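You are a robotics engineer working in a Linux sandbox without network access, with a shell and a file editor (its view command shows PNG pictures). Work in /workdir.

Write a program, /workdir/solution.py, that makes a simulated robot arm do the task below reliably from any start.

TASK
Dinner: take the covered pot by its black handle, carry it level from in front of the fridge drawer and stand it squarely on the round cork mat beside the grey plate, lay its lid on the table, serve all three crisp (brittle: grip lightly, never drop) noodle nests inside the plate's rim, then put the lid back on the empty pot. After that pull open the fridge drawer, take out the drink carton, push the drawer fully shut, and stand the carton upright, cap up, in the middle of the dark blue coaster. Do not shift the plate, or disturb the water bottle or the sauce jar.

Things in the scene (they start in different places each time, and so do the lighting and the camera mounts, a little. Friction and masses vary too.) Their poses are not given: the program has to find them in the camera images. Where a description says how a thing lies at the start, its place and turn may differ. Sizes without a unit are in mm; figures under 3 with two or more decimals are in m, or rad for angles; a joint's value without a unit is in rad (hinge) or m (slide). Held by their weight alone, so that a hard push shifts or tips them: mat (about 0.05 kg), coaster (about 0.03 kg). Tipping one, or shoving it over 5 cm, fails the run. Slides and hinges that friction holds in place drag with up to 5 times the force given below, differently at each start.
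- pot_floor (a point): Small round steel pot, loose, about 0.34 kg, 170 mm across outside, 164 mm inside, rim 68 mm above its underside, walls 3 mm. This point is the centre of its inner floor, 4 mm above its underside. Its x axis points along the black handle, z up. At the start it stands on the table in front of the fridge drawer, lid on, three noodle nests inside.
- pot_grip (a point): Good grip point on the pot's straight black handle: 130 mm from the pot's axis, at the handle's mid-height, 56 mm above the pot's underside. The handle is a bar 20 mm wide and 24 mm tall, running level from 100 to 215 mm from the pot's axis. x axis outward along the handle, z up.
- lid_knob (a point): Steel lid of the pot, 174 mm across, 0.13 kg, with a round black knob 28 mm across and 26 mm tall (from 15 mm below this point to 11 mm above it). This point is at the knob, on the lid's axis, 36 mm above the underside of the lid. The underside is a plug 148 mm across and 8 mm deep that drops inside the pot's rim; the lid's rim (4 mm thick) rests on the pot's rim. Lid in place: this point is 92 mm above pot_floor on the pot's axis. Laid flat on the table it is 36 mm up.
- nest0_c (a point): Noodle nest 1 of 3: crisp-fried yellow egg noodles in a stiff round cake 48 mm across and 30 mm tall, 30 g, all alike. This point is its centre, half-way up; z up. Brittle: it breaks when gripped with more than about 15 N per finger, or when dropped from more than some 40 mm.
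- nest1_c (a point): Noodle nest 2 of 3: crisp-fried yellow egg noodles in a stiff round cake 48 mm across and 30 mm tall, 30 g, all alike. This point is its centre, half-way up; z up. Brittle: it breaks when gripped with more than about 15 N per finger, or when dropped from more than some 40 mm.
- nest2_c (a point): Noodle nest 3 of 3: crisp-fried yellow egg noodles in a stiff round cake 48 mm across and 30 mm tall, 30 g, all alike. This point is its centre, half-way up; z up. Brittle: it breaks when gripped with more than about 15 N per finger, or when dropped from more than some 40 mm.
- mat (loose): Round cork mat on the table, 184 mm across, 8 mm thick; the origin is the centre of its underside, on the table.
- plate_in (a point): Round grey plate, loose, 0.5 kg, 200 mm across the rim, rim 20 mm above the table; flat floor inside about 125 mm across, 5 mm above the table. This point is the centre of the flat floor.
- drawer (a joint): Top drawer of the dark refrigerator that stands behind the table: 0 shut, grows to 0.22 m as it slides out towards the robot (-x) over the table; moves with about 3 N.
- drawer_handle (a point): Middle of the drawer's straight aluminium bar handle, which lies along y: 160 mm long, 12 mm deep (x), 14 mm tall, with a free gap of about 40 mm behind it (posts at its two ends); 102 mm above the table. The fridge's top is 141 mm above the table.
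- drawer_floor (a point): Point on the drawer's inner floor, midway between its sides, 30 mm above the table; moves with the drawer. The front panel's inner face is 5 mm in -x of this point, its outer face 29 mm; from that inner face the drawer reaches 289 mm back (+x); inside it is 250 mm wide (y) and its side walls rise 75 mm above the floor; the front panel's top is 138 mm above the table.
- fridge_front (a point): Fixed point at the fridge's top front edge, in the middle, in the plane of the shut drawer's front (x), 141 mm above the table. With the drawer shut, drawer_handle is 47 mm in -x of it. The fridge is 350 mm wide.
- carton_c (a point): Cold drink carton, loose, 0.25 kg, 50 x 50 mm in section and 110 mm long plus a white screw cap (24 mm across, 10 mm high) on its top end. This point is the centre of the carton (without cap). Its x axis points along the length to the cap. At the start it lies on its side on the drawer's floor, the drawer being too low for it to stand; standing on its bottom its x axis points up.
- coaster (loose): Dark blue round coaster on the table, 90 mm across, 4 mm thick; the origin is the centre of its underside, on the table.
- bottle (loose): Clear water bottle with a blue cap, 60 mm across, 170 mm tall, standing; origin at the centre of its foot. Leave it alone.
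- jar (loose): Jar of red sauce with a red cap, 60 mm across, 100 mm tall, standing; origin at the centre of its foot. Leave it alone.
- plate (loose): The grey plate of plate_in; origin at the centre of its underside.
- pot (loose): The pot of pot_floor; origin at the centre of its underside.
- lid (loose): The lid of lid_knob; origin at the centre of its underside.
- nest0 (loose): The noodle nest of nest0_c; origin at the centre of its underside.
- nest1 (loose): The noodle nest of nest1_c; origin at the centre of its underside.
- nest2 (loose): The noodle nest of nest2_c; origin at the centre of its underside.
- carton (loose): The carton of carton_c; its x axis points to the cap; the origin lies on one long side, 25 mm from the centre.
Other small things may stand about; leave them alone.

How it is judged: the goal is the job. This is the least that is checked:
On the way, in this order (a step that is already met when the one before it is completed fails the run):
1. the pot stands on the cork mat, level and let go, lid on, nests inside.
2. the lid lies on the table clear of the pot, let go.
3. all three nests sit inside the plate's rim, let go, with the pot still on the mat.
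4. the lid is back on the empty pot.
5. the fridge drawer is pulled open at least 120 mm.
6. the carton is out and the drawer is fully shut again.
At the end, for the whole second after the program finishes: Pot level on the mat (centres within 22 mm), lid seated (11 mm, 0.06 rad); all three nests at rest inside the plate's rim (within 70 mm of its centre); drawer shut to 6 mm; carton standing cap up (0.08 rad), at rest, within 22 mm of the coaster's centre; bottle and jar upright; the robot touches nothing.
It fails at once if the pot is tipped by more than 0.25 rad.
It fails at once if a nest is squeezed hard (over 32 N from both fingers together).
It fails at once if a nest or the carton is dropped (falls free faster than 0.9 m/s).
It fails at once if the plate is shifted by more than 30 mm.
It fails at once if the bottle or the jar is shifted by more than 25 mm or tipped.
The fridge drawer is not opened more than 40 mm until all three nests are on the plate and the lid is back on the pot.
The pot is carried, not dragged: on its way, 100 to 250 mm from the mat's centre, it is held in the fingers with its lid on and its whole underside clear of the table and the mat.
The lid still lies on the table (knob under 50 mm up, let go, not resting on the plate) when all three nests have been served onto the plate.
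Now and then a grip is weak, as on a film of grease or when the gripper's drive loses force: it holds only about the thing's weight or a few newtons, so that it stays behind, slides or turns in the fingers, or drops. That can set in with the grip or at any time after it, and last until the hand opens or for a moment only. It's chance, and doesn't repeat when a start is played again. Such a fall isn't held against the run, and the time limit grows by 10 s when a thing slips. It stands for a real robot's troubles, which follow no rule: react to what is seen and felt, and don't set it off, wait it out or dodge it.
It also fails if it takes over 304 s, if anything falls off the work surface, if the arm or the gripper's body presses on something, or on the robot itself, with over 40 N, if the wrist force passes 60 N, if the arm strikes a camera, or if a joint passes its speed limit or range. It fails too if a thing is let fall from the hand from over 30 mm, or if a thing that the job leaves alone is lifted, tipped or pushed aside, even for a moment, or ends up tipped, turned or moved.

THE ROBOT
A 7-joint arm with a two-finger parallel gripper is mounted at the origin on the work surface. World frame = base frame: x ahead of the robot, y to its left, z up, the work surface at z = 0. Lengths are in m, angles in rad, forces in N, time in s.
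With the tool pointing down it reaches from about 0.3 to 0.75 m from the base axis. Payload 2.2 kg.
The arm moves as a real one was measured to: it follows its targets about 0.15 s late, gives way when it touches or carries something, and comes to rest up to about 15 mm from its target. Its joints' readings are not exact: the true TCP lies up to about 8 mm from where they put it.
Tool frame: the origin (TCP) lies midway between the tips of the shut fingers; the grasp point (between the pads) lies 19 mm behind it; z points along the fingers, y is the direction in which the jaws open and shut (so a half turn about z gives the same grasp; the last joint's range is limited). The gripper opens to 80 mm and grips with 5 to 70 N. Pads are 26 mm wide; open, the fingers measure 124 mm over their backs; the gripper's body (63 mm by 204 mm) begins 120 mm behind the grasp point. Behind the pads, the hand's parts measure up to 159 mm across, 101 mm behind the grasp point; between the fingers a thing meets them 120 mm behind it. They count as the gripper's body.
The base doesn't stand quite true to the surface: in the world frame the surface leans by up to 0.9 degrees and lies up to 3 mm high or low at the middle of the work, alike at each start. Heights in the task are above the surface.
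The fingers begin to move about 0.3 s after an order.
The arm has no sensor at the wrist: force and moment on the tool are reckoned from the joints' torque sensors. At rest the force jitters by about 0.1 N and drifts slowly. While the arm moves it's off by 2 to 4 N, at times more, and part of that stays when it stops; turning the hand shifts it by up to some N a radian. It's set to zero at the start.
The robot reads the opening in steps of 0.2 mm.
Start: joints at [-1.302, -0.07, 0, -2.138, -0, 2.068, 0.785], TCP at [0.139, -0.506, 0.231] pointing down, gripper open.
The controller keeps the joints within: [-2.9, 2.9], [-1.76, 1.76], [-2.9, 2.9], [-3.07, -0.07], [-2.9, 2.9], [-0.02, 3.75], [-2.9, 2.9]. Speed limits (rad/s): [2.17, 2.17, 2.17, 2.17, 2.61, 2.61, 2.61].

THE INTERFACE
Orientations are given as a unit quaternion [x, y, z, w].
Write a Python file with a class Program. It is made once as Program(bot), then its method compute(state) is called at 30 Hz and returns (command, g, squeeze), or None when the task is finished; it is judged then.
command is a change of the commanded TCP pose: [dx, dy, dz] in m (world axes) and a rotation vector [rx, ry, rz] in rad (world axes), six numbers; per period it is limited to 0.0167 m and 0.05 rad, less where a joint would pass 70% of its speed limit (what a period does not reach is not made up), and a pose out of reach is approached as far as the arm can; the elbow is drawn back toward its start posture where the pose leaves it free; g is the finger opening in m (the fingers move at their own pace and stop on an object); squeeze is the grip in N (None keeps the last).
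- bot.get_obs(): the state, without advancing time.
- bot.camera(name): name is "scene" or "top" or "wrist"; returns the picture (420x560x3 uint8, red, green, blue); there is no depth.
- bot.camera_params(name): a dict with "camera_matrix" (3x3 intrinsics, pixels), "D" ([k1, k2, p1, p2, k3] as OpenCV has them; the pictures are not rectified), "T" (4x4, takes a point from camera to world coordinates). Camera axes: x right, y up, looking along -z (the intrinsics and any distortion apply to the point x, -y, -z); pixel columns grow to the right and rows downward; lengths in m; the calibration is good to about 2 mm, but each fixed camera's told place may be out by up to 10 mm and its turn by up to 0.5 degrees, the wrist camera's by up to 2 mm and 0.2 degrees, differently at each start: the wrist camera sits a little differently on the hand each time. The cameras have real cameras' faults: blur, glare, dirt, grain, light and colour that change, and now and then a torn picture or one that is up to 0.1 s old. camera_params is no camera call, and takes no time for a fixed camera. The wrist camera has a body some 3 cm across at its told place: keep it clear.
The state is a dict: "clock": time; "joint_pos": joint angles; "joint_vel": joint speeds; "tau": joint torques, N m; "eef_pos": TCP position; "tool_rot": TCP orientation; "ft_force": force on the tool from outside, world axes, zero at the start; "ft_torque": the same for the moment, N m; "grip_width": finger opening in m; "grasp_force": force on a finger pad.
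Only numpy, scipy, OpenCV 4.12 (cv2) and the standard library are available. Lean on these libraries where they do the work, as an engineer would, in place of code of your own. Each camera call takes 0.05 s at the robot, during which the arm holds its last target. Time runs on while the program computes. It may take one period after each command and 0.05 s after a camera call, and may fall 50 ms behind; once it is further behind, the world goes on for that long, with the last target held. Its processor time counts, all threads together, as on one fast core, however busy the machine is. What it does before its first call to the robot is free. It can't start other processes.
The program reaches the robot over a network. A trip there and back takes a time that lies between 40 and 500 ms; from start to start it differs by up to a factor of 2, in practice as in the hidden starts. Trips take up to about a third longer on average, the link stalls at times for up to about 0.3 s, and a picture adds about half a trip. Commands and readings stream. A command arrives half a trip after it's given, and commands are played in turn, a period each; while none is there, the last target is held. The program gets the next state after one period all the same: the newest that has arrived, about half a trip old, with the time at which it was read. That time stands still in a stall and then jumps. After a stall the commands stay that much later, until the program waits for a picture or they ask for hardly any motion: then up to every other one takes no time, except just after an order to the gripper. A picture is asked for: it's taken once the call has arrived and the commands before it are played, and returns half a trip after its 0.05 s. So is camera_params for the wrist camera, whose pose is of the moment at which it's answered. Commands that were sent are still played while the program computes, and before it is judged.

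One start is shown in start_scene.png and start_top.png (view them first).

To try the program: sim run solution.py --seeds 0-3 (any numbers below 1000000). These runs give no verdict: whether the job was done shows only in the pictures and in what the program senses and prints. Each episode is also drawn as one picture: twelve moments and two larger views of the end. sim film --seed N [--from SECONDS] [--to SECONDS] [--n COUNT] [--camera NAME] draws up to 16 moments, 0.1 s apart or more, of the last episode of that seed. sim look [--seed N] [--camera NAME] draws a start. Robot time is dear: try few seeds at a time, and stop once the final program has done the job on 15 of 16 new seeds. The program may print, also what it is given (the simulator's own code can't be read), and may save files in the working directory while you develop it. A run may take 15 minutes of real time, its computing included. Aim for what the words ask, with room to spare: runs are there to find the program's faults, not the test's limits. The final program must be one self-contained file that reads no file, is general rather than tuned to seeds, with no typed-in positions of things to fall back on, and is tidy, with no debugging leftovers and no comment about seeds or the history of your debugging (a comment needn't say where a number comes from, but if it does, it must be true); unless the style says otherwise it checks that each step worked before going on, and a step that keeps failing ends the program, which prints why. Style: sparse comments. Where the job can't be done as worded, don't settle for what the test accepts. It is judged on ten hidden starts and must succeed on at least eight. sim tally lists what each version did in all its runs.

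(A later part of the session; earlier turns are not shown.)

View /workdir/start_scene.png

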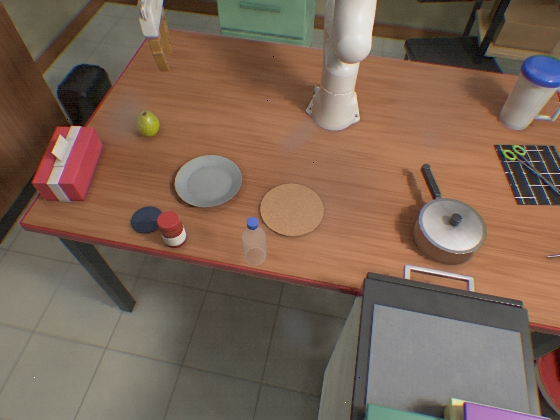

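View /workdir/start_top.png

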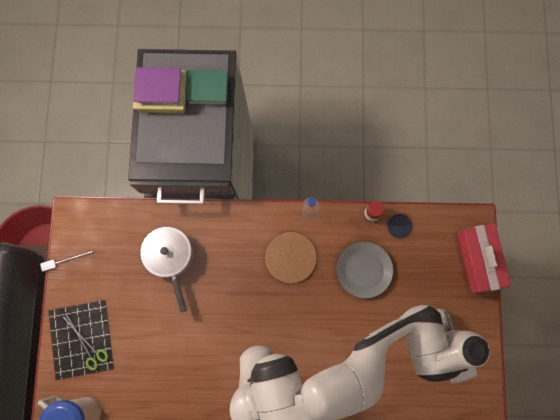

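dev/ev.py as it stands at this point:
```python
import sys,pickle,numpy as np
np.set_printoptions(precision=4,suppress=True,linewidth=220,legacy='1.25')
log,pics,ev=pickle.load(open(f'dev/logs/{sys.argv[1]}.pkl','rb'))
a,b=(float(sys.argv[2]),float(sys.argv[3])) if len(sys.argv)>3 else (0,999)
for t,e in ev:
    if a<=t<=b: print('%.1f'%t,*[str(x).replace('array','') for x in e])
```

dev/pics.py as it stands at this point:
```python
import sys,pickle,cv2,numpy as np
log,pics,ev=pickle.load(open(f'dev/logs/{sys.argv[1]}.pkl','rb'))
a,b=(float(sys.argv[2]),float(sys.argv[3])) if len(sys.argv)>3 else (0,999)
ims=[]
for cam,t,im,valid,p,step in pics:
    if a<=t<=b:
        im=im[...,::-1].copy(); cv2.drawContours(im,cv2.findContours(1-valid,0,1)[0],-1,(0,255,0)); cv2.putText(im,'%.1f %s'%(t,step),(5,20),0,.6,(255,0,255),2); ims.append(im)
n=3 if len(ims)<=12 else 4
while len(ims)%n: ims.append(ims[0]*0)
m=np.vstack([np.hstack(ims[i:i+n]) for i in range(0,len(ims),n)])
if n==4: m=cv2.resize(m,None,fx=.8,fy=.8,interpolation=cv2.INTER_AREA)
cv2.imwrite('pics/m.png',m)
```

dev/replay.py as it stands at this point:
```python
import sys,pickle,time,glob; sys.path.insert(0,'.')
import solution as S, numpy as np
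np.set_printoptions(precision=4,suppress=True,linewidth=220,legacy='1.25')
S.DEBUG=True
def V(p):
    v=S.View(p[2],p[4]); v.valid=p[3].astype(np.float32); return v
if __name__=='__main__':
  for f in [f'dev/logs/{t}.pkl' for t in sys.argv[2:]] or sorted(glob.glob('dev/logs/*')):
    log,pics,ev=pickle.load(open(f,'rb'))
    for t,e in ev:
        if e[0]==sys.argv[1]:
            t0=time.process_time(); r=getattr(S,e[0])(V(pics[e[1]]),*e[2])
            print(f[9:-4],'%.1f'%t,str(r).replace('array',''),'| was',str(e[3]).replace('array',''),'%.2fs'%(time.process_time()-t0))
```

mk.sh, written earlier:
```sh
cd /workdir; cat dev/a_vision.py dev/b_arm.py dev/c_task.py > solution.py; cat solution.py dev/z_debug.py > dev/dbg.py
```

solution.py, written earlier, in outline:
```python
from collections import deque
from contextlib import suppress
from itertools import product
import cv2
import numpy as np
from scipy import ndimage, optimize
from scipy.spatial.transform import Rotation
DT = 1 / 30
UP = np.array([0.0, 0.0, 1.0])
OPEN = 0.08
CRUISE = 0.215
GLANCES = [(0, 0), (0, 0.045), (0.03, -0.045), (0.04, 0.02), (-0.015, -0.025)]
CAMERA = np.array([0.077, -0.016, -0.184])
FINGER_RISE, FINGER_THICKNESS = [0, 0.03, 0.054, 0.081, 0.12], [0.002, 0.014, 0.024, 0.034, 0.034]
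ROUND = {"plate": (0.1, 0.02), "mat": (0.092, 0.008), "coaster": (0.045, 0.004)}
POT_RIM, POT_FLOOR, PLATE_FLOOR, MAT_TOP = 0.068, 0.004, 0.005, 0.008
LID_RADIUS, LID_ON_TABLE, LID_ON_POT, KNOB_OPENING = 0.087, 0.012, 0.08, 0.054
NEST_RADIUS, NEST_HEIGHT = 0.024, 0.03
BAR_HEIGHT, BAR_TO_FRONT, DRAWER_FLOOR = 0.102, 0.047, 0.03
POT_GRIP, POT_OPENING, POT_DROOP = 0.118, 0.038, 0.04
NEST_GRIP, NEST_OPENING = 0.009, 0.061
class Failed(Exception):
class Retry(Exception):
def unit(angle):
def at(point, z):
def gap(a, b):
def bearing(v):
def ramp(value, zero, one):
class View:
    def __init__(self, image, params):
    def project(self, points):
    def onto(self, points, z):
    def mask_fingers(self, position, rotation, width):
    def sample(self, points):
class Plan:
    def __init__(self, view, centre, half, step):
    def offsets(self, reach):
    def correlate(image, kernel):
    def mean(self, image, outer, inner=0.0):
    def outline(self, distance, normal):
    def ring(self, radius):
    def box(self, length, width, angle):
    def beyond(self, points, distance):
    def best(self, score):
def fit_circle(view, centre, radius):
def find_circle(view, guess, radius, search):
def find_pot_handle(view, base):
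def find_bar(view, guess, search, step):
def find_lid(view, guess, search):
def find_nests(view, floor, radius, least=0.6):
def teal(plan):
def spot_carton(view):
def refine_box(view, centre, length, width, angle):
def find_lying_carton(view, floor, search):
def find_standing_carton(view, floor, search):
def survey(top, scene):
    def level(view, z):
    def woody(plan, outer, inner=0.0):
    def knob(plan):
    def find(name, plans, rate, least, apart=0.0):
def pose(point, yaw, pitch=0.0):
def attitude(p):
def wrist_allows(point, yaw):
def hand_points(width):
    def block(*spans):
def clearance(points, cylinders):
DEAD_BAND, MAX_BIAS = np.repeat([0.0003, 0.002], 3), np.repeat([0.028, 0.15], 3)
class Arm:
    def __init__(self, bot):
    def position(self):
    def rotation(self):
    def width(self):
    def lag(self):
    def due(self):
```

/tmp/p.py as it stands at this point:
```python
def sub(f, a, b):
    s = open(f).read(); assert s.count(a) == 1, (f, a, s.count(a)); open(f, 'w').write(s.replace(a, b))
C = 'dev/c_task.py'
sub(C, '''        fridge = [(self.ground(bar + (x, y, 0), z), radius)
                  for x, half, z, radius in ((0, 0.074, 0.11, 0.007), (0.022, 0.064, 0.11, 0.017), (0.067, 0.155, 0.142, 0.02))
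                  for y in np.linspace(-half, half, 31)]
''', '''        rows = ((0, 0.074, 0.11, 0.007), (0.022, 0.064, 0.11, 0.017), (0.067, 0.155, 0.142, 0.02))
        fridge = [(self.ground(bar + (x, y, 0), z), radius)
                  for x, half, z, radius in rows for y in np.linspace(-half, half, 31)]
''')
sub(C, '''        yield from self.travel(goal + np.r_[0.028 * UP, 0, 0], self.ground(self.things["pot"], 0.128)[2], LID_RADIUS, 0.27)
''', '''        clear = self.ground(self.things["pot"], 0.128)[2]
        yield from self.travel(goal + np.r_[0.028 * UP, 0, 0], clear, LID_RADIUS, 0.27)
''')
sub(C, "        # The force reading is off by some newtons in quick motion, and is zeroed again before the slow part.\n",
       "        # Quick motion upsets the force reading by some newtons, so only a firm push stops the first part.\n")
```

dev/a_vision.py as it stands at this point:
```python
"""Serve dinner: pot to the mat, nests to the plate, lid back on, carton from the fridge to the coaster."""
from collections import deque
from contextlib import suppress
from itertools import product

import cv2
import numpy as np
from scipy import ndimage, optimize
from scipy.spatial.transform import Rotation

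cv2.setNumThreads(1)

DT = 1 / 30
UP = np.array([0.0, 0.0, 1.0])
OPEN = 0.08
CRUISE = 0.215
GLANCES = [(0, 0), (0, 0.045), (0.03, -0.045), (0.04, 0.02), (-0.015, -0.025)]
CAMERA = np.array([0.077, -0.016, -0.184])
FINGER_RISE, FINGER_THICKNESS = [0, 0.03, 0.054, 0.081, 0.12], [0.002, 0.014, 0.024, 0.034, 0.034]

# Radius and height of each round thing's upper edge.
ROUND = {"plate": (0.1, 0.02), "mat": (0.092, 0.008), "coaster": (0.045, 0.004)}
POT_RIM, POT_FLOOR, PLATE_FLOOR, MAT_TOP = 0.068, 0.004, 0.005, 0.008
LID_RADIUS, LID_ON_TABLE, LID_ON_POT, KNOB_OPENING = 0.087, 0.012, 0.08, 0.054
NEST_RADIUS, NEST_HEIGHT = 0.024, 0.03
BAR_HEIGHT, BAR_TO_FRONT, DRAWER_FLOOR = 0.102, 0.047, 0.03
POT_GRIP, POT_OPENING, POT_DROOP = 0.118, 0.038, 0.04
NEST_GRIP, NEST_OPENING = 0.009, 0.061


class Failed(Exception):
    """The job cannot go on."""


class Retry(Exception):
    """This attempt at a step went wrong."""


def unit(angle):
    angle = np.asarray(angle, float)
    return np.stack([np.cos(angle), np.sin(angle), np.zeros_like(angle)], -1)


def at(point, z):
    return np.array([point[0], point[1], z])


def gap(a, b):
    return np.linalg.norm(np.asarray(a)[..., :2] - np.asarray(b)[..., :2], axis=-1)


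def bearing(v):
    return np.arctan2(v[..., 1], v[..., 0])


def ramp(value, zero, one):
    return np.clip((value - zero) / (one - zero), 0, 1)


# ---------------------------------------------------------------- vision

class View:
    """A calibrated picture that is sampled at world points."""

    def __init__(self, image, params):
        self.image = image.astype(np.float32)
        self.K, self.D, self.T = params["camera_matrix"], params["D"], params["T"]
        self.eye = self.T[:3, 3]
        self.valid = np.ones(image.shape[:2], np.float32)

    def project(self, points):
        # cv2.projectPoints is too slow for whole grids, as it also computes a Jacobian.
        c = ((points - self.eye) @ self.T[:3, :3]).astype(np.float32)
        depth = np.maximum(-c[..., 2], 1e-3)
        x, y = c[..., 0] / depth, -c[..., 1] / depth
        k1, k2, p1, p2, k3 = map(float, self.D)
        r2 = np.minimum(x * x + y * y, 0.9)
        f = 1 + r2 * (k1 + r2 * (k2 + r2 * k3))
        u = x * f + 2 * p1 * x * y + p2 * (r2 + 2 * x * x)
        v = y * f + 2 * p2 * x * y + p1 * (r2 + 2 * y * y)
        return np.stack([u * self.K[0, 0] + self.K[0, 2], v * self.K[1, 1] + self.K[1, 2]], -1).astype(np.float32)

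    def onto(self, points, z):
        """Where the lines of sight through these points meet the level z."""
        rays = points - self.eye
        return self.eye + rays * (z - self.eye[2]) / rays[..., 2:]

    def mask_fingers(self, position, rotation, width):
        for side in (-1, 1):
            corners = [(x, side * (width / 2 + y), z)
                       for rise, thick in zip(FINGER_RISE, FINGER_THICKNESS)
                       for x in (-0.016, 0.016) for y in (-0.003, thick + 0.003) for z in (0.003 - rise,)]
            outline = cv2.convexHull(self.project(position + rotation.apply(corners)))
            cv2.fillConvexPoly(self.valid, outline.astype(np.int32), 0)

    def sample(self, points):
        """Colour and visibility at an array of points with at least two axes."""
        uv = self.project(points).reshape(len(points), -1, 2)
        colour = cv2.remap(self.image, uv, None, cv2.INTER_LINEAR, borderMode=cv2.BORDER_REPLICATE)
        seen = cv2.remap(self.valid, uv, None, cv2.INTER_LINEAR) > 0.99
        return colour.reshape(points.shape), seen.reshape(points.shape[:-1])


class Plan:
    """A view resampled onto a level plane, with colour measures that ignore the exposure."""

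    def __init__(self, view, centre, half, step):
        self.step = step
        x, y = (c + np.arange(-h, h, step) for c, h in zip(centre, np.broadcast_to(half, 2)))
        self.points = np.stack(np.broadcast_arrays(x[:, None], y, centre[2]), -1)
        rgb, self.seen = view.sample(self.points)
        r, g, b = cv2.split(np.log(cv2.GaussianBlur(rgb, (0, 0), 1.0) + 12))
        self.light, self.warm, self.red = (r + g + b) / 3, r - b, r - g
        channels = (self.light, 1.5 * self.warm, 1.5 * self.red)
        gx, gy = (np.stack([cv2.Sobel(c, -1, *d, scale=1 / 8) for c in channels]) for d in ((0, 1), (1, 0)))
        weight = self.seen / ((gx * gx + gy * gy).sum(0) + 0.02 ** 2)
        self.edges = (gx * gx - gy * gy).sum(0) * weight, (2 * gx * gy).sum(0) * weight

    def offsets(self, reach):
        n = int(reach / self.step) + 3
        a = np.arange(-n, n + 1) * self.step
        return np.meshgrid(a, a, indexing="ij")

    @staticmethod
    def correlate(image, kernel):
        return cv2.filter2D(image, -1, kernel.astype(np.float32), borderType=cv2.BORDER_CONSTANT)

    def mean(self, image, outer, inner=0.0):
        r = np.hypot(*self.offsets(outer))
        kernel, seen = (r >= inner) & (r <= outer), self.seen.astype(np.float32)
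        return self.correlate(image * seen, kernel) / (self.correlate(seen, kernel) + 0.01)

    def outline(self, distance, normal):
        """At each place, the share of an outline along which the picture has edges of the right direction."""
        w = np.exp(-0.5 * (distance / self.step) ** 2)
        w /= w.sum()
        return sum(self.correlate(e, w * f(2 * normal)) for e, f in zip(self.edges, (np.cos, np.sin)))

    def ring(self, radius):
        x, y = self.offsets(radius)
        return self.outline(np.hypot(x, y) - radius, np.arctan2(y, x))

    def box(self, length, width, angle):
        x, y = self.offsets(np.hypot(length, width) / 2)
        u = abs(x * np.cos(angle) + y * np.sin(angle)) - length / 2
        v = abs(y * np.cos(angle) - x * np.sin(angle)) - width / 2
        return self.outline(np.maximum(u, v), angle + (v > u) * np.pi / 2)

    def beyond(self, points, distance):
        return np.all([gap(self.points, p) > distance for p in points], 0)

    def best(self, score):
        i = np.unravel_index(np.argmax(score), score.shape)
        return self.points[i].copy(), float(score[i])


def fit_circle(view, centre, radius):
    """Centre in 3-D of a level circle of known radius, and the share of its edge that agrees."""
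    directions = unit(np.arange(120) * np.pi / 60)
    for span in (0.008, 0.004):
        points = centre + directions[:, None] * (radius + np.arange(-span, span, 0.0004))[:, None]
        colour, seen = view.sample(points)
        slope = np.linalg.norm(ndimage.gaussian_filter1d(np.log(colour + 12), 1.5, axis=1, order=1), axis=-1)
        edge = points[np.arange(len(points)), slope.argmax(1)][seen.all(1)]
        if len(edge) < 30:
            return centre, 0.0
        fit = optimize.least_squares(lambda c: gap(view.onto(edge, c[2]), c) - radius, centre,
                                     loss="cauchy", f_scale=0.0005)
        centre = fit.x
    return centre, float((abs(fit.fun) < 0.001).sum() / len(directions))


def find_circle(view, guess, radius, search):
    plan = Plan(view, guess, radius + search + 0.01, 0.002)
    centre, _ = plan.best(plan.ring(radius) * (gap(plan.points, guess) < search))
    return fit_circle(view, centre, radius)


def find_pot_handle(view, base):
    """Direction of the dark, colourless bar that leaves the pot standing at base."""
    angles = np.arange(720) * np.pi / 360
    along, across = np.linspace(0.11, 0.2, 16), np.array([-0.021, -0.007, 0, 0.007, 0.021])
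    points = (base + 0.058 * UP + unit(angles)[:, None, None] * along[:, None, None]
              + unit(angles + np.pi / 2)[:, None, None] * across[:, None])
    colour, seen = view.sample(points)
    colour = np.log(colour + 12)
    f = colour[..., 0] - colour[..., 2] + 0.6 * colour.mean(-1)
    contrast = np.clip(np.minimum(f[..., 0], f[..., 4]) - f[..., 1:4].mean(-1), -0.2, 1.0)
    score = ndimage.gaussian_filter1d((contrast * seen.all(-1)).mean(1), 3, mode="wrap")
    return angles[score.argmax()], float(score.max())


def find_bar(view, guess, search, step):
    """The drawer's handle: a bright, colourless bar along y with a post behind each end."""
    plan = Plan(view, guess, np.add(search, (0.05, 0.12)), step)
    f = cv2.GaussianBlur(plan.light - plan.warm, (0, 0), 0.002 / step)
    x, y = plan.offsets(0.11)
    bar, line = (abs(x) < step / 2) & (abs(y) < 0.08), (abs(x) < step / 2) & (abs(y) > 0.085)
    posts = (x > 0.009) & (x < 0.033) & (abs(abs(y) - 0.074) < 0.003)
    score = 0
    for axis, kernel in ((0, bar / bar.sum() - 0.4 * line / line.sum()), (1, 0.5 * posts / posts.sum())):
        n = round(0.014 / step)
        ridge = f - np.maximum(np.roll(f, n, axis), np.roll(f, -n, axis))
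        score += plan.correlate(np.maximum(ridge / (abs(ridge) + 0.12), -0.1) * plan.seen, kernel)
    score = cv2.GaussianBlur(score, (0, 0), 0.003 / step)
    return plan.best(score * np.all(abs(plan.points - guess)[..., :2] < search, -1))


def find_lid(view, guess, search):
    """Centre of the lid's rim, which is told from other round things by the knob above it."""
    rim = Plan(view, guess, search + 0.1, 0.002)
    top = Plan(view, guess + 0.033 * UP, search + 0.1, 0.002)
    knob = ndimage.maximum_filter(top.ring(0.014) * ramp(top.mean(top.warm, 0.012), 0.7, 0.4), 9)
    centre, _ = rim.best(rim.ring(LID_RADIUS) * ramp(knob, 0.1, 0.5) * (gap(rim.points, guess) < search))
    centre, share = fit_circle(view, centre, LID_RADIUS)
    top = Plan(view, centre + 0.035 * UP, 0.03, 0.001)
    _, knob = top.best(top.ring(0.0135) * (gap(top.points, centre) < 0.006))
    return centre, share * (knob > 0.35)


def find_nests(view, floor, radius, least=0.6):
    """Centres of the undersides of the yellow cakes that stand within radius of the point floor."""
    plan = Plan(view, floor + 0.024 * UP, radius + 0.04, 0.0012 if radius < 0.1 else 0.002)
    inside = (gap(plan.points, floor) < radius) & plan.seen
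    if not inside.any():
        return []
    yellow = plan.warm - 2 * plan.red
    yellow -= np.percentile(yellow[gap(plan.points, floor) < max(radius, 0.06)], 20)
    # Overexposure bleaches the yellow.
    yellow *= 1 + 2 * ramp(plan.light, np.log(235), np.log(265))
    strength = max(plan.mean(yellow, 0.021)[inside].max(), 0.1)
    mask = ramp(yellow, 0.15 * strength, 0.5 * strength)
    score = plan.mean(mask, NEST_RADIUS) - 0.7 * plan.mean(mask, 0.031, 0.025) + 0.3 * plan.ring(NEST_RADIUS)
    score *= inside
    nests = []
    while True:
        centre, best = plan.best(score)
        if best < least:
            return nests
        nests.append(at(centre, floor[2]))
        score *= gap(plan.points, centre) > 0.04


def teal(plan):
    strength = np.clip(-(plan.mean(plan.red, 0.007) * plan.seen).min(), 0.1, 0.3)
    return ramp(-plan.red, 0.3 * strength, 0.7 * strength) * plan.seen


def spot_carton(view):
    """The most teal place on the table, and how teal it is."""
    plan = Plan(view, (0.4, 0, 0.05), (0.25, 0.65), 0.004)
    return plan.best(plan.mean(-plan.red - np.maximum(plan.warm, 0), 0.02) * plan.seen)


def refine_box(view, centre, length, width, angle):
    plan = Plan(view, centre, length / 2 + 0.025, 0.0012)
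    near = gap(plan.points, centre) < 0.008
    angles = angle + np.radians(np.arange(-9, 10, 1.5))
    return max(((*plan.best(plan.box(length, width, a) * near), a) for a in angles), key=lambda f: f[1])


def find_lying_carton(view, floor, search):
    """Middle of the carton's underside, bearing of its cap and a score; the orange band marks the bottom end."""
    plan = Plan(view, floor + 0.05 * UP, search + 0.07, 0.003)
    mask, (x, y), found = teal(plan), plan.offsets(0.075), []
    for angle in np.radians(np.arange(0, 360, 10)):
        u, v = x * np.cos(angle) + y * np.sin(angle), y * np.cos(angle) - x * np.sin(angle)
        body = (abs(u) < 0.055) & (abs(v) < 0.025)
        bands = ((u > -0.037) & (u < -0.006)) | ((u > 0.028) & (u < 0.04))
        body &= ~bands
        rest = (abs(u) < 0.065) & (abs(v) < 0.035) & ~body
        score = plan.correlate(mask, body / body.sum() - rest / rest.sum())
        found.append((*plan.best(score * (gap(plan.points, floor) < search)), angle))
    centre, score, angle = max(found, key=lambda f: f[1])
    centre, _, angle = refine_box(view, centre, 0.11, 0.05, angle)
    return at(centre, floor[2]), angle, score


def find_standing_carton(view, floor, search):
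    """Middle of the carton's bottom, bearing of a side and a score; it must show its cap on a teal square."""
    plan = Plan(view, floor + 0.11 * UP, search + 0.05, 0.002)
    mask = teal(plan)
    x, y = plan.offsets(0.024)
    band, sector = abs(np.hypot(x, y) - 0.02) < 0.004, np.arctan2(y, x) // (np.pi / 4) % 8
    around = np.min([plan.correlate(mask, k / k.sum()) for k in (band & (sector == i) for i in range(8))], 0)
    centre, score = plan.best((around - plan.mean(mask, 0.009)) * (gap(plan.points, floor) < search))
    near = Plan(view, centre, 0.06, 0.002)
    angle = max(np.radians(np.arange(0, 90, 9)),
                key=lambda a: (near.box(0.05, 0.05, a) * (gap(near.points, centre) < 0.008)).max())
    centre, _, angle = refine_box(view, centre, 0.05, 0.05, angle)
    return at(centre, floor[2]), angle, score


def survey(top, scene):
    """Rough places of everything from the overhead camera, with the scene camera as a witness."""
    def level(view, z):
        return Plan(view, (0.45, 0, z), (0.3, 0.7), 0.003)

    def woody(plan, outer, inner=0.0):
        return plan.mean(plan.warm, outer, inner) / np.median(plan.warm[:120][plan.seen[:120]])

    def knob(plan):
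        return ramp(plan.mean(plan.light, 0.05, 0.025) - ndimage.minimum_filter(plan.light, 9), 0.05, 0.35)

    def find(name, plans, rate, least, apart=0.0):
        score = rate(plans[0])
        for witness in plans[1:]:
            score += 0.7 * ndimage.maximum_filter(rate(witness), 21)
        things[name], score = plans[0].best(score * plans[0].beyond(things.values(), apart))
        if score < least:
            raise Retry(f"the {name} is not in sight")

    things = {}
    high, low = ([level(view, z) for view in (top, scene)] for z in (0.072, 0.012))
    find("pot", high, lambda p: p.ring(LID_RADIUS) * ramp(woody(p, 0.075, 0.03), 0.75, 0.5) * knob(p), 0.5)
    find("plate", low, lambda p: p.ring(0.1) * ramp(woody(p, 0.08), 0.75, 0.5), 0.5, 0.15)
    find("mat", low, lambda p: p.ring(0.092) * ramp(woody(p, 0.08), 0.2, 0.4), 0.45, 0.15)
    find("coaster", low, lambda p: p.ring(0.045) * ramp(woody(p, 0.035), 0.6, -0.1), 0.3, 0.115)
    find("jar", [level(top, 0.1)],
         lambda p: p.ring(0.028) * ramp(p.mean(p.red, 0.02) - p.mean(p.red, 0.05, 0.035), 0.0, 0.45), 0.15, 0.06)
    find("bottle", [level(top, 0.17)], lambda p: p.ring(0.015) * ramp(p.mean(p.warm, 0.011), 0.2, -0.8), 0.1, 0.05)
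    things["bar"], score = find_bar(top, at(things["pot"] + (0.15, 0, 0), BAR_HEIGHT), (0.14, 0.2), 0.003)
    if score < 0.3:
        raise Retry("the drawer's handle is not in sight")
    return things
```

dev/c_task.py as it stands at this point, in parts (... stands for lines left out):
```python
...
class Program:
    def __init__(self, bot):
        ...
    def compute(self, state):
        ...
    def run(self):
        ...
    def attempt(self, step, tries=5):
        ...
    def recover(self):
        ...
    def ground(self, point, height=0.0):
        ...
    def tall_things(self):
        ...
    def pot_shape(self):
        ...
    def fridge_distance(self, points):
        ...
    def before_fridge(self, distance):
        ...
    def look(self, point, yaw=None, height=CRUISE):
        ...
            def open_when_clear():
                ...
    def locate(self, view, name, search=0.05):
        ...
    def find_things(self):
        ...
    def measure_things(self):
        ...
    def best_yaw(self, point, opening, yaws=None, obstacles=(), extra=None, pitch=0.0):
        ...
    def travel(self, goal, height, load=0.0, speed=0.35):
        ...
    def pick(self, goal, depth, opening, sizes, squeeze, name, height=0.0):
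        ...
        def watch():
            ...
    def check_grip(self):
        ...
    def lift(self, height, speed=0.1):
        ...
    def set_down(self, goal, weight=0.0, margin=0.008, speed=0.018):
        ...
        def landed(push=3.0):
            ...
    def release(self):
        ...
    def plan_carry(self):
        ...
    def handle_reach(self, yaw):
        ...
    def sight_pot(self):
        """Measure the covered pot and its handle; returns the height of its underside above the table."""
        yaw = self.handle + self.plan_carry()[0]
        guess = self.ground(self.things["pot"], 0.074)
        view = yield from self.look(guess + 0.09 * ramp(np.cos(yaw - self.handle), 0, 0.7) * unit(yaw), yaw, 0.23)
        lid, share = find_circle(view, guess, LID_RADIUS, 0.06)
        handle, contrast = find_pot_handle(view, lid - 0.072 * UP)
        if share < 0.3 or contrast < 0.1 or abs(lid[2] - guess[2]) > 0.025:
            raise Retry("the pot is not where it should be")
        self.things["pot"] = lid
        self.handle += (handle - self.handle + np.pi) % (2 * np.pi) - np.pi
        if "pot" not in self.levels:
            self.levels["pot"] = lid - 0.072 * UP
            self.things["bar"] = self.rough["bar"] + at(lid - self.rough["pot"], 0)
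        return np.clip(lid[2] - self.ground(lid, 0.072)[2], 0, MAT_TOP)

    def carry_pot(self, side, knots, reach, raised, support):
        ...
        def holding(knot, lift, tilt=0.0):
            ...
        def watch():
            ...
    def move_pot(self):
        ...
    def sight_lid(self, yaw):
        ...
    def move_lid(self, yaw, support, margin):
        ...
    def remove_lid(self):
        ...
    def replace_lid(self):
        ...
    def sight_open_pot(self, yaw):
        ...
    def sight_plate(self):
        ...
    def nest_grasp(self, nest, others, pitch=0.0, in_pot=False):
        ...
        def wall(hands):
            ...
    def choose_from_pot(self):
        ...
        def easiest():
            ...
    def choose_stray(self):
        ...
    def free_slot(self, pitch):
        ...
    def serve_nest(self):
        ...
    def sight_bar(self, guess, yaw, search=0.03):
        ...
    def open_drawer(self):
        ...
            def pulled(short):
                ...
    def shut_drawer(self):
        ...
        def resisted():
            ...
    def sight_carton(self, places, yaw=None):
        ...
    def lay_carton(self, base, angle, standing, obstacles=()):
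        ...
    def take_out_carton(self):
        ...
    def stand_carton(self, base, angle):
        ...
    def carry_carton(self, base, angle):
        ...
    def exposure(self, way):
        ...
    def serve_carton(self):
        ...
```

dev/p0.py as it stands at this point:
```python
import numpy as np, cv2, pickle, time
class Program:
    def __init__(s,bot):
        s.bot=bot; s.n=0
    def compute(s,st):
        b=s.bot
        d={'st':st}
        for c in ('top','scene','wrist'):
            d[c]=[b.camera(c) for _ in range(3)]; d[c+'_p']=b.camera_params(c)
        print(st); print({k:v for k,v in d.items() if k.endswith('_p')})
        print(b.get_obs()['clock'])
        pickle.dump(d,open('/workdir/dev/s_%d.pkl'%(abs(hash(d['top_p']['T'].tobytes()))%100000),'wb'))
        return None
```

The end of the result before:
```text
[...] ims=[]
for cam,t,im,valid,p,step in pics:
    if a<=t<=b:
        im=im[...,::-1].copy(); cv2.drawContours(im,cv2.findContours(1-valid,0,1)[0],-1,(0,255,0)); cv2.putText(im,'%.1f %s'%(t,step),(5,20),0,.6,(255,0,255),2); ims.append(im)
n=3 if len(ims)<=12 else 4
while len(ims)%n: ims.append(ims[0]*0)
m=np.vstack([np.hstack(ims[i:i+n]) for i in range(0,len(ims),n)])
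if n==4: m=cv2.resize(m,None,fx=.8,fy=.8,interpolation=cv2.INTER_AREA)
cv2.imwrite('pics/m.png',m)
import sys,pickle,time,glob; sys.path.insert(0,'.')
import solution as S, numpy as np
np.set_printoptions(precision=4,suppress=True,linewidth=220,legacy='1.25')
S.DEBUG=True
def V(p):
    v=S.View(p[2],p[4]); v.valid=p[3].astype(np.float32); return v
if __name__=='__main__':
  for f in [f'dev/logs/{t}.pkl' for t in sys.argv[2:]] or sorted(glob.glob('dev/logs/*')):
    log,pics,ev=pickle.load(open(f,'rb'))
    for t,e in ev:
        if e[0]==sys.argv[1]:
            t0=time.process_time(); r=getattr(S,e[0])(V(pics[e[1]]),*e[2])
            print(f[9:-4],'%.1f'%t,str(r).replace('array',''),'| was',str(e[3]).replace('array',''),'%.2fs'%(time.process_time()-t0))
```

```bash
cd /workdir && python3 dev/ev.py 60158 8 20; python3 dev/ev.py 42405 88 99; python3 dev/pics.py 60158 10 20; cp pics/m.png pics/m1.png; python3 dev/pics.py 42405 89 99; python3 -c "
import cv2,numpy as np; cv2.imwrite('pics/m.png',np.vstack([cv2.imread('pics/m1.png'),cv2.imread('pics/m.png')]))"; python3 dev/replay.py find_pot_handle | cut -c1-70
```

View /workdir/pics/m.png

```text
8.7 find_circle 4 (([ 0.444 , -0.052 ,  0.0057]), 0.092, 0.05) (([ 0.4504, -0.0675,  0.0075]), 1.0)
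8.7 >> move_pot
12.2 find_circle 5 (([0.4563, 0.2426, 0.0741]), 0.087, 0.06) (([0.4544, 0.2515, 0.0742]), 0.875)
12.2 find_pot_handle 5 (([0.4544, 0.2515, 0.0022]),) (4.572762640225144, 0.08517728745937347)
12.2 move_pot: the pot is not where it should be
14.1 find_circle 6 (([0.4563, 0.2426, 0.0741]), 0.087, 0.06) (([0.4541, 0.2524, 0.073 ]), 0.8416666666666667)
14.1 find_pot_handle 6 (([0.4541, 0.2524, 0.001 ]),) (3.8659042931674397, 0.002941905288025737)
14.1 move_pot: the pot is not where it should be
15.7 find_circle 7 (([0.4563, 0.2426, 0.0741]), 0.087, 0.06) (([0.4541, 0.2507, 0.0749]), 0.9416666666666667)
15.7 find_pot_handle 7 (([0.4541, 0.2507, 0.0029]),) (4.581489286485115, 0.10637633502483368)
15.7 Stopped: cut short
16.8 end; trip 0.043 wall 59 pics 8 picwall 22 cpu 6
90.4 find_circle 14 (([ 0.4711, -0.2417,  0.0196]), 0.1, 0.03) (([ 0.4717, -0.2407,  0.0189]), 0.775)
90.4 find_nests 14 (([ 0.4718, -0.2407,  0.0046]), 0.085) [([ 0.4632, -0.2121,  0.0046]), ([ 0.504 , -0.2565,  0.0046]), ([ 0.4464, -0.2673,  0.0046])]
90.4 >> replace_lid
92.9 find_circle 15 (([ 0.4344, -0.0172,  0.0768]), 0.0845, 0.025) (([ 0.4347, -0.017 ,  0.078 ]), 0.9416666666666667)
92.9 find_nests 15 (([ 0.4345, -0.017 ,  0.0128]), 0.068) [([ 0.3877, -0.0086,  0.0128])]
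92.9 replace_lid: the pot is not empty
94.2 find_circle 16 (([ 0.4345, -0.017 ,  0.0768]), 0.0845, 0.025) (([ 0.4357, -0.0185,  0.0777]), 0.8916666666666667)
94.2 find_nests 16 (([ 0.4355, -0.0183,  0.0127]), 0.068) []
97.2 find_lid 17 (([0.4439, 0.3248, 0.0155]), 0.05) (([0.4451, 0.3246, 0.0158]), 0.9166666666666666)
97.2 Stopped: cut short
98.3 end; trip 0.041 wall 274 pics 18 picwall 44 cpu 15
10589 0.0 (3.01941960595019, 0.5972934365272522) | was (2.975786374650
10589 12.3 (2.949606435870417, 0.48484301567077637) | was (2.949606435
12351 0.0 (5.017821599483697, 0.20822009444236755) | was (5.0440015382
12351 13.3 (5.009094953223726, 0.43131422996520996) | was (5.009094953
14341 0.0 (1.0559241974565694, 0.3089330196380615) | was (1.1868238913
14341 12.9 (1.1519173063162575, 0.38516563177108765) | was (1.15191730
18944 0.0 (0.9861110273767961, 0.2128022164106369) | was (0.9424777960
18944 12.2 (0.9162978572970231, 0.13064667582511902) | was (0.91629785
25969 0.0 (5.131268000863329, 0.4595756530761719) | was (5.12254135460
25969 13.4 (5.08763476956347, 0.6550533771514893) | was (5.08763476956
25969 29.2 (5.122541354603357, 0.5331840515136719) | was (5.1225413546
25969 43.5 (5.1487212933832724, 0.5593326687812805) | was (5.148721293
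26410 0.0 (3.0892327760299634, 0.5209817886352539) | was (3.1066860685
26410 12.3 (3.097959422289935, 0.6133502125740051) | was (3.0979594222
28329 0.0 (0.6894050545377601, 0.41428372263908386) | was (0.689405054
28329 13.0 (0.6981317007977318, 0.26272454857826233) | was (0.69813170
29405 0.0 (4.694935687864747, 0.439922958612442) | was (4.756022211684
29405 12.5 (4.729842272904633, 0.4567692279815674) | was (4.7298422729
34143 0.0 (2.5918139392115793, 0.2824140787124634) | was (2.5394540616
34143 12.5 (2.539454061651749, 0.3627680540084839) | was (2.5394540616
42405 0.0 (4.581489286485115, 0.2445022463798523) | was (4.56403599396
42405 12.2 (4.537856055185257, 0.4820989668369293) | was (4.5378560551
54027 0.0 (6.003932626860493, 0.44949737191200256) | was (5.9952059806
54027 11.6 (5.977752688080578, 0.5575396418571472) | was (5.9777526880
58906 0.0 (4.939281783143953, 0.3666589856147766) | was (4.93928178314
58906 13.6 (4.895648551844094, 0.18334202468395233) | was (4.895648551
60158 0.0 (4.564035993965172, 0.4871584475040436) | was (4.59894257900
60158 12.2 (4.572762640225144, 0.08517728745937347) | was (4.572762640
60158 14.1 (3.8659042931674397, 0.002941905288025737) | was (3.8659042
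60158 15.7 (4.581489286485115, 0.10637633502483368) | was (4.581489286
82358 0.0 (5.3843407424025065, 0.5152450799942017) | was (5.3930673886
82358 12.6 (5.375614096142535, 0.34986522793769836) | was (5.375614096
85821 0.0 (4.39822971502571, 0.41364237666130066) | was (4.37204977624
85821 12.5 (4.34586983746588, 0.29802146553993225) | was (4.3458698374
9814 0.0 (5.1399946471233005, 0.24559009075164795) | was (5.0789081233
9814 14.5 (5.009094953223726, 0.45422491431236267) | was (5.0090949532
9814 31.2 (3.3597588100890845, 0.021585561335086823) | was (3.35975881
9814 33.0 (4.529129408925285, 0.7447553873062134) | was (4.52912940892
```

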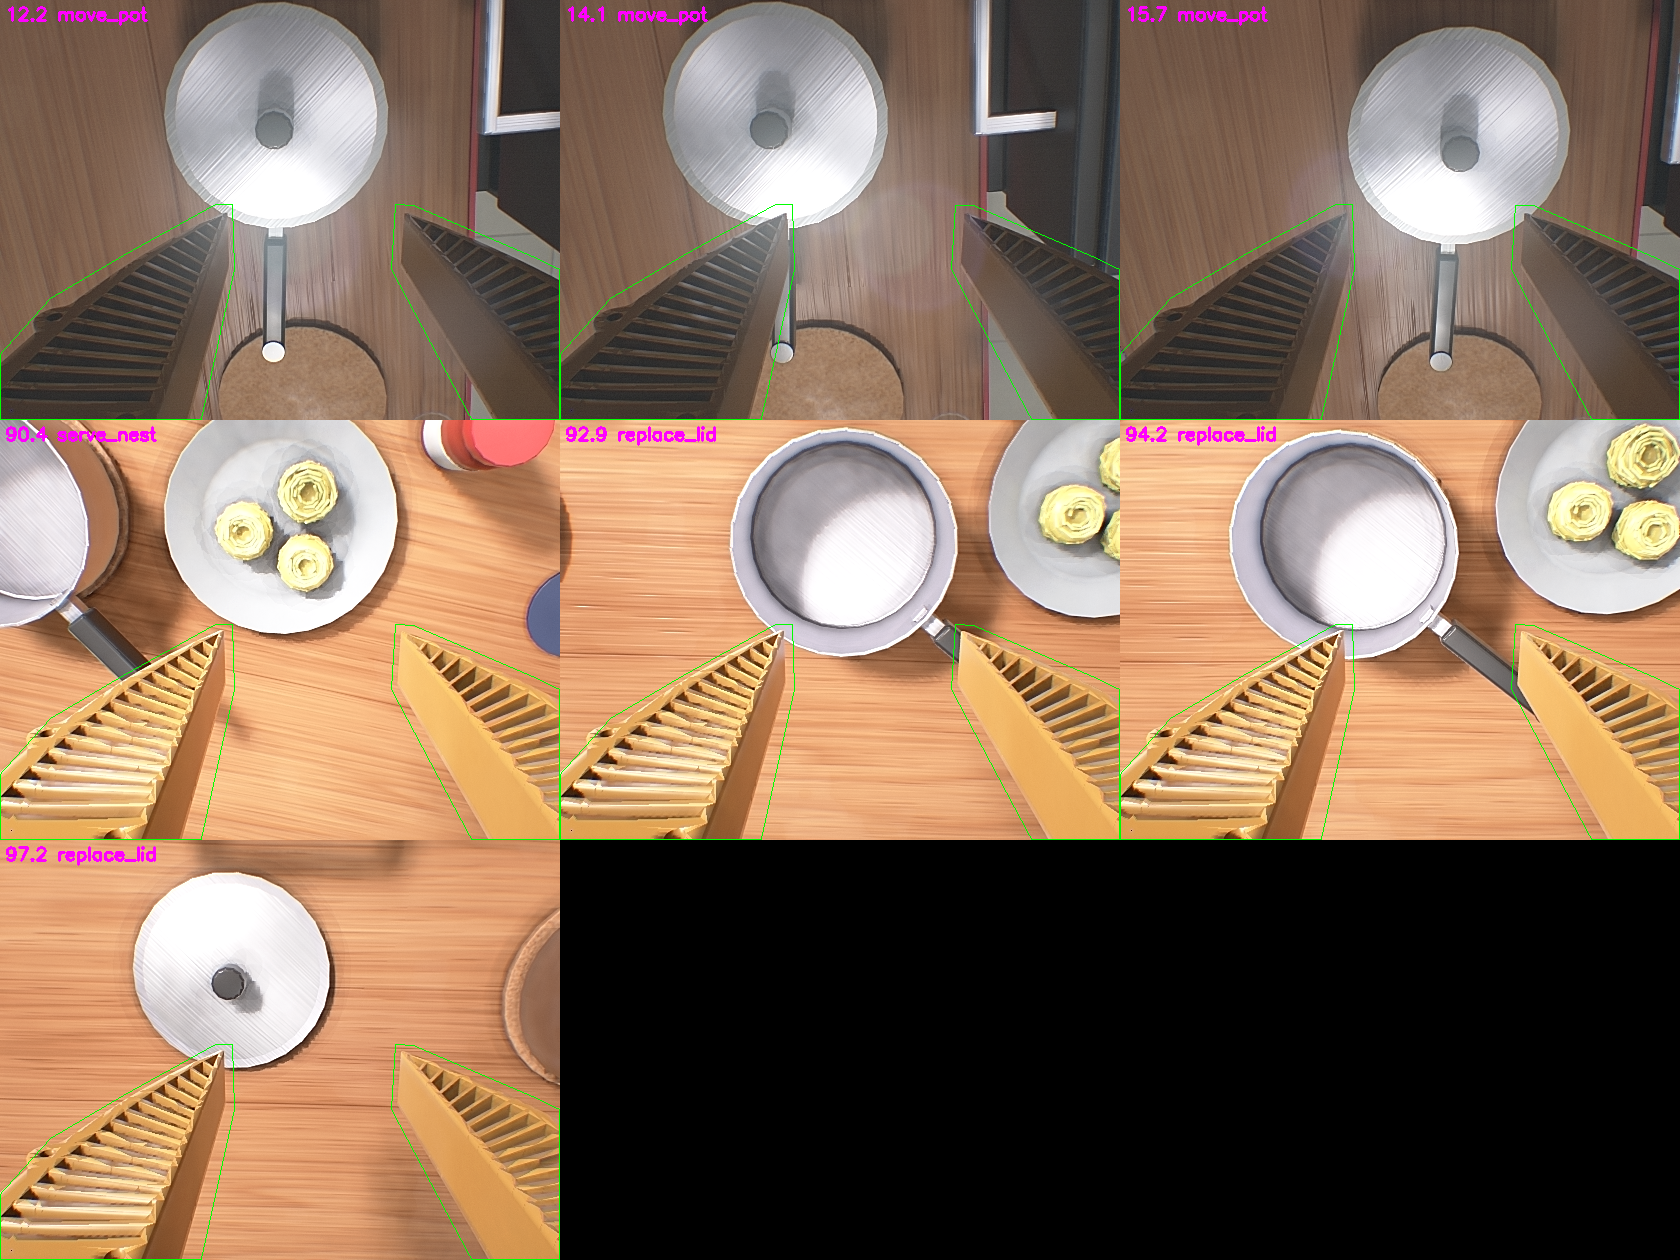

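```bash
cd /workdir && cat > dev/t14.py <<'EOF'
import sys,pickle,glob; sys.path.insert(0,'.'); sys.path.insert(0,'dev')
from solution import *
from replay import V
rows=[]
for f in sorted(glob.glob('dev/logs/*.pkl')):
    log,pics,ev=pickle.load(open(f,'rb'))
    for t,e in ev:
        if e[0]=='find_nests' and e[2][1]<.1:
            view=V(pics[e[1]]); floor,radius=e[2][:2]
            plan = Plan(view, floor + 0.024 * UP, radius + 0.04, 0.0012)
            inside = (gap(plan.points, floor) < radius) & plan.seen
            raw = plan.warm - 2 * plan.red; b=np.percentile(raw[gap(plan.points, floor) < max(radius, 0.06)], 20)
            boost=1 + 2 * ramp(plan.light, np.log(235), np.log(265))
            old=plan.mean((raw-b)*boost,.021); new=plan.mean(raw*boost-b,.021)
            def val(m,n): return m[gap(plan.points,n)<.002].mean()
            rows.append((len(e[3]),f[9:-4],t,radius,b,old[inside].max(),new[inside].max(),[round(float(val(new,n)),2) for n in e[3]],[round(float(val(plan.mean(raw,.021),n)),2) for n in e[3]]))
        if e[0]=='find_pot_handle':
            view=V(pics[e[1]]); base=e[2][0]
            angles = np.arange(720) * np.pi / 360
            along, across = np.linspace(0.11, 0.2, 16), np.array([-0.021, -0.007, 0, 0.007, 0.021])
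            points = (base + 0.058 * UP + unit(angles)[:, None, None] * along[:, None, None] + unit(angles + np.pi / 2)[:, None, None] * across[:, None])
            colour, seen = view.sample(points); colour = np.log(colour + 12); out=''
            for w in (.6,.3,0):
                g = colour[..., 0] - colour[..., 2] + w * colour.mean(-1)
                c = np.clip(np.minimum(g[..., 0], g[..., 4]) - g[..., 1:4].mean(-1), -0.2, 1.0)
                s = ndimage.gaussian_filter1d((c * seen.all(-1)).mean(1), 3, mode="wrap"); i=s.argmax()
                out+=' | %.3f %.2f (%.2f)'%(angles[i],s[i],np.roll(s,-i)[30:-30].max())
            print(f[9:-4],'%.0f'%t,out)
print('empty'); [print(r) for r in sorted([r for r in rows if r[0]==0],key=lambda r:-r[6])[:8]]
print('full'); [print(r) for r in sorted([r for r in rows if r[0]>0],key=lambda r:min(r[7]))[:14]]; print(len(rows))
EOF
python3 dev/t14.py; ls dev/*.pkl dev/logs
```

```text
10589 0  | 3.019 0.60 (0.00) | 3.019 0.51 (0.01) | 3.011 0.40 (0.06)
10589 12  | 2.950 0.48 (0.00) | 2.950 0.38 (0.00) | 2.950 0.27 (0.00)
12351 0  | 5.018 0.21 (0.01) | 5.027 0.19 (0.02) | 5.027 0.17 (0.06)
12351 13  | 5.009 0.43 (0.04) | 5.009 0.40 (0.02) | 5.000 0.35 (0.04)
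14341 0  | 1.056 0.31 (0.01) | 1.065 0.26 (0.01) | 1.073 0.22 (0.01)
14341 13  | 1.152 0.39 (0.00) | 1.152 0.34 (0.00) | 1.161 0.28 (0.00)
18944 0  | 0.986 0.21 (0.00) | 0.986 0.18 (0.01) | 0.986 0.15 (0.02)
18944 12  | 0.916 0.13 (0.01) | 0.916 0.11 (0.00) | 0.916 0.09 (0.01)
25969 0  | 5.131 0.46 (0.00) | 5.123 0.34 (0.00) | 5.114 0.24 (0.00)
25969 13  | 5.088 0.66 (0.10) | 5.088 0.54 (0.07) | 5.088 0.42 (0.08)
25969 29  | 5.123 0.53 (0.11) | 5.131 0.48 (0.06) | 5.123 0.39 (0.04)
25969 43  | 5.149 0.56 (0.03) | 5.149 0.48 (0.00) | 5.149 0.39 (0.00)
26410 0  | 3.089 0.52 (-0.00) | 3.089 0.44 (0.02) | 3.089 0.35 (0.08)
26410 12  | 3.098 0.61 (0.00) | 3.098 0.51 (0.00) | 3.089 0.40 (0.00)
28329 0  | 0.689 0.41 (0.00) | 0.689 0.38 (0.00) | 0.698 0.34 (0.00)
28329 13  | 0.698 0.26 (0.00) | 0.698 0.25 (0.00) | 0.698 0.23 (0.00)
29405 0  | 4.695 0.44 (0.00) | 4.686 0.36 (0.03) | 4.686 0.29 (0.11)
29405 13  | 4.730 0.46 (0.00) | 4.721 0.41 (0.00) | 4.721 0.35 (0.15)
34143 0  | 2.592 0.28 (-0.00) | 2.592 0.25 (0.02) | 2.592 0.22 (0.05)
34143 13  | 2.539 0.36 (0.00) | 2.539 0.34 (0.00) | 2.531 0.32 (0.01)
42405 0  | 4.581 0.24 (0.03) | 4.581 0.24 (0.06) | 4.573 0.23 (0.07)
42405 12  | 4.538 0.48 (0.01) | 4.538 0.47 (0.00) | 4.538 0.35 (0.03)
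54027 0  | 6.004 0.45 (0.01) | 6.004 0.43 (0.01) | 6.004 0.40 (0.02)
54027 12  | 5.978 0.56 (0.04) | 5.978 0.45 (0.02) | 5.969 0.33 (0.02)
58906 0  | 4.939 0.37 (0.01) | 4.939 0.38 (0.07) | 4.948 0.36 (0.18)
58906 14  | 4.896 0.18 (0.02) | 4.904 0.19 (0.01) | 4.913 0.20 (0.02)
60158 0  | 4.564 0.49 (0.03) | 4.555 0.41 (0.06) | 4.538 0.36 (0.12)
60158 12  | 4.573 0.09 (0.00) | 4.581 0.11 (0.00) | 4.581 0.14 (0.00)
60158 14  | 3.866 0.00 (0.00) | 5.166 0.01 (0.00) | 5.166 0.01 (0.00)
60158 16  | 4.581 0.11 (0.00) | 4.581 0.11 (0.00) | 4.581 0.13 (0.00)
82358 0  | 5.384 0.52 (0.02) | 5.384 0.46 (0.03) | 5.384 0.39 (0.04)
82358 13  | 5.376 0.35 (0.01) | 5.367 0.36 (0.00) | 5.367 0.33 (0.00)
85821 0  | 4.398 0.41 (0.02) | 4.390 0.34 (0.02) | 4.372 0.30 (0.05)
85821 13  | 4.346 0.30 (0.00) | 4.346 0.26 (0.00) | 4.346 0.23 (0.00)
9814 0  | 5.140 0.25 (0.01) | 5.131 0.26 (0.01) | 5.123 0.28 (0.02)
9814 15  | 5.009 0.45 (0.03) | 5.009 0.50 (0.02) | 5.009 0.48 (0.08)
9814 31  | 3.360 0.02 (0.01) | 3.368 0.03 (0.00) | 3.368 0.03 (0.01)
9814 33  | 4.529 0.74 (0.05) | 4.529 0.58 (0.01) | 4.538 0.41 (0.00)
empty
(0, '42405', 94.2083, 0.068, -0.07132044, 0.21264494910409415, 0.07000554272132305, [], [])
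(0, '18944', 98.9667, 0.068, 0.015100956, 0.04565795697909444, 0.04565795697909445, [], [])
(0, '10589', 102.0083, 0.068, -0.054169178, 0.03153022250441543, 0.03153022250441543, [], [])
(0, '85821', 92.7833, 0.068, 3.33786e-06, 0.022733848237984265, 0.02273772489236687, [], [])
(0, '25969', 129.8167, 0.068, -0.068751335, 0.035424594182428035, 0.01889976489877075, [], [])
(0, '28329', 116.3833, 0.068, -0.06097622, 0.05614627721715355, 0.014760200721547385, [], [])
(0, '9814', 80.7667, 0.085, 0.025714874, 0.012377009819031682, 0.012377009819031682, [], [])
(0, '9814', 79.1583, 0.085, 0.02490902, 0.011557622844063493, 0.011557622844063498, [], [])
full
(1, '42405', 92.9, 0.068, -0.0703845, 0.2102008632684799, 0.06943330659701075, [0.06], [-0.0])
(3, '18944', 96.4083, 0.085, 0.029343223, 0.2065973846713184, 0.20675308905958822, [0.2, 0.2, 0.18], [0.23, 0.22, 0.19])
(2, '18944', 66.4417, 0.068, 0.016248513, 0.20034081954867228, 0.2021119673760172, [0.2, 0.19], [0.2, 0.1])
(1, '34143', 62.55, 0.068, -0.00013151165, 0.20001546831221903, 0.19984911709184294, [0.19], [0.09])
(3, '85821', 90.1333, 0.085, 0.024348546, 0.25323454832858916, 0.27185233800682024, [0.27, 0.25, 0.19], [0.18, 0.14, 0.09])
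(2, '85821', 74.7083, 0.085, 0.027866364, 0.23315745065215437, 0.24568204548387093, [0.24, 0.2], [0.2, 0.11])
(1, '85821', 78.2917, 0.068, 4.730228e-05, 0.19884328250732794, 0.19891690463434747, [0.2], [0.08])
(2, '18944', 79.275, 0.085, 0.020504761, 0.2645515005030855, 0.2645628800906797, [0.26, 0.21], [0.28, 0.23])
(3, '34143', 97.7083, 0.085, 7.6580094e-05, 0.27009095679459966, 0.27015900473586707, [0.27, 0.26, 0.22], [0.18, 0.14, 0.11])
(2, '34143', 76.3, 0.085, 0.0, 0.25143130143251763, 0.25143130143251763, [0.25, 0.24], [0.13, 0.14])
(1, '34143', 59.7417, 0.085, 0.0, 0.25581050011569695, 0.25581050011569695, [0.25], [0.14])
(2, '34143', 77.675, 0.085, 0.0, 0.25393047466600976, 0.25393047466600976, [0.25, 0.25], [0.14, 0.16])
(1, '34143', 83.4667, 0.068, -0.002163887, 0.25507006876233834, 0.2525413470306556, [0.25], [0.13])
(1, '85821', 58.9083, 0.085, 0.023583794, 0.23282615016421446, 0.2482744004489265, [0.25], [0.17])
121
dev/9569.pkl
dev/e1.pkl
dev/layouts.pkl
dev/s_58460.pkl
dev/s_96101.pkl

dev/logs:
10589.pkl
12351.pkl
14341.pkl
18944.pkl
25969.pkl
26410.pkl
28329.pkl
29405.pkl
34143.pkl
42405.pkl
54027.pkl
58906.pkl
60158.pkl
82358.pkl
85821.pkl
9814.pkl
```

```bash
cd /workdir && cat > /tmp/p.py <<'EOF'
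def sub(f, a, b):
    s = open(f).read(); assert s.count(a) == 1, (f, a, s.count(a)); open(f, 'w').write(s.replace(a, b))
A, C = 'dev/a_vision.py', 'dev/c_task.py'
sub(A, '''    yellow -= np.percentile(yellow[gap(plan.points, floor) < max(radius, 0.06)], 20)
    # Overexposure bleaches the yellow.
    yellow *= 1 + 2 * ramp(plan.light, np.log(235), np.log(265))
    strength = max(plan.mean(yellow, 0.021)[inside].max(), 0.1)
''', '''    background = np.percentile(yellow[gap(plan.points, floor) < max(radius, 0.06)], 20)
    # Overexposure bleaches the yellow, so what is left of it counts for more; plain white does not.
    yellow += 2 * ramp(plan.light, np.log(235), np.log(265)) * (yellow - max(background, 0)) - background
    strength = max(plan.mean(yellow, 0.021)[inside].max(), 0.18)
''')
sub(A, "colour[..., 2] + 0.6 * colour.mean(-1)", "colour[..., 2] + 0.4 * colour.mean(-1)")
sub(C, '''        if share < 0.3 or contrast < 0.1 or abs(lid[2] - guess[2]) > 0.025:
            raise Retry("the pot is not where it should be")
        self.things["pot"] = lid
        self.handle += (handle - self.handle + np.pi) % (2 * np.pi) - np.pi
''', '''        turn = (handle - self.handle + np.pi) % (2 * np.pi) - np.pi
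        if share < 0.3 or abs(lid[2] - guess[2]) > 0.025:
            raise Retry("the pot is not where it should be")
        if contrast < (0.04 if abs(turn) < 0.2 else 0.1):
            raise Retry("the pot's handle is not in sight")
        self.things["pot"] = lid
        self.handle += turn
''')
EOF
python3 /tmp/p.py && sh dev/mk.sh && python3 - <<'EOF'
import sys,pickle,glob; sys.path.insert(0,'/workdir'); sys.path.insert(0,'/workdir/dev')
from solution import *
from replay import V
n=0
for f in sorted(glob.glob('/workdir/dev/logs/*.pkl')):
    log,pics,ev=pickle.load(open(f,'rb'))
    for t,e in ev:
        if e[0]=='find_nests':
            r=find_nests(V(pics[e[1]]),*e[2]); n+=1
            d=max([min(gap(a,b) for b in e[3]) for a in r],default=0) if e[3] else 0
            if len(r)!=len(e[3]) or d>.0018: print(f[-9:],t,e[2][1:],len(r),len(e[3]),d)
print(n)
import cv2
d=pickle.load(open('/workdir/dev/s_96101.pkl','rb')); O=pickle.load(open('/workdir/dev/layouts.pkl','rb')); R=[]
for i,o in enumerate(O):
    top=View(cv2.imread(f'/workdir/dev/tops/s{100+i}.png')[...,::-1],d['top_p']); a,c=find_pot_handle(top,at(o['pot'],0))
    R.append((c,abs((a-bearing(o['h']-o['pot'])+np.pi)%(2*np.pi)-np.pi)))
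print(np.sort(np.array(R),0)[[0,1,2,-2,-1]])
EOF
```

```text
34143.pkl 62.55 (0.068,) 2 1 0.06525396539674846
42405.pkl 92.9 (0.068,) 0 1 0
122
[[0.116  0.    ]
 [0.1382 0.    ]
 [0.1684 0.    ]
 [0.4708 0.0087]
 [0.4729 0.0087]]
```

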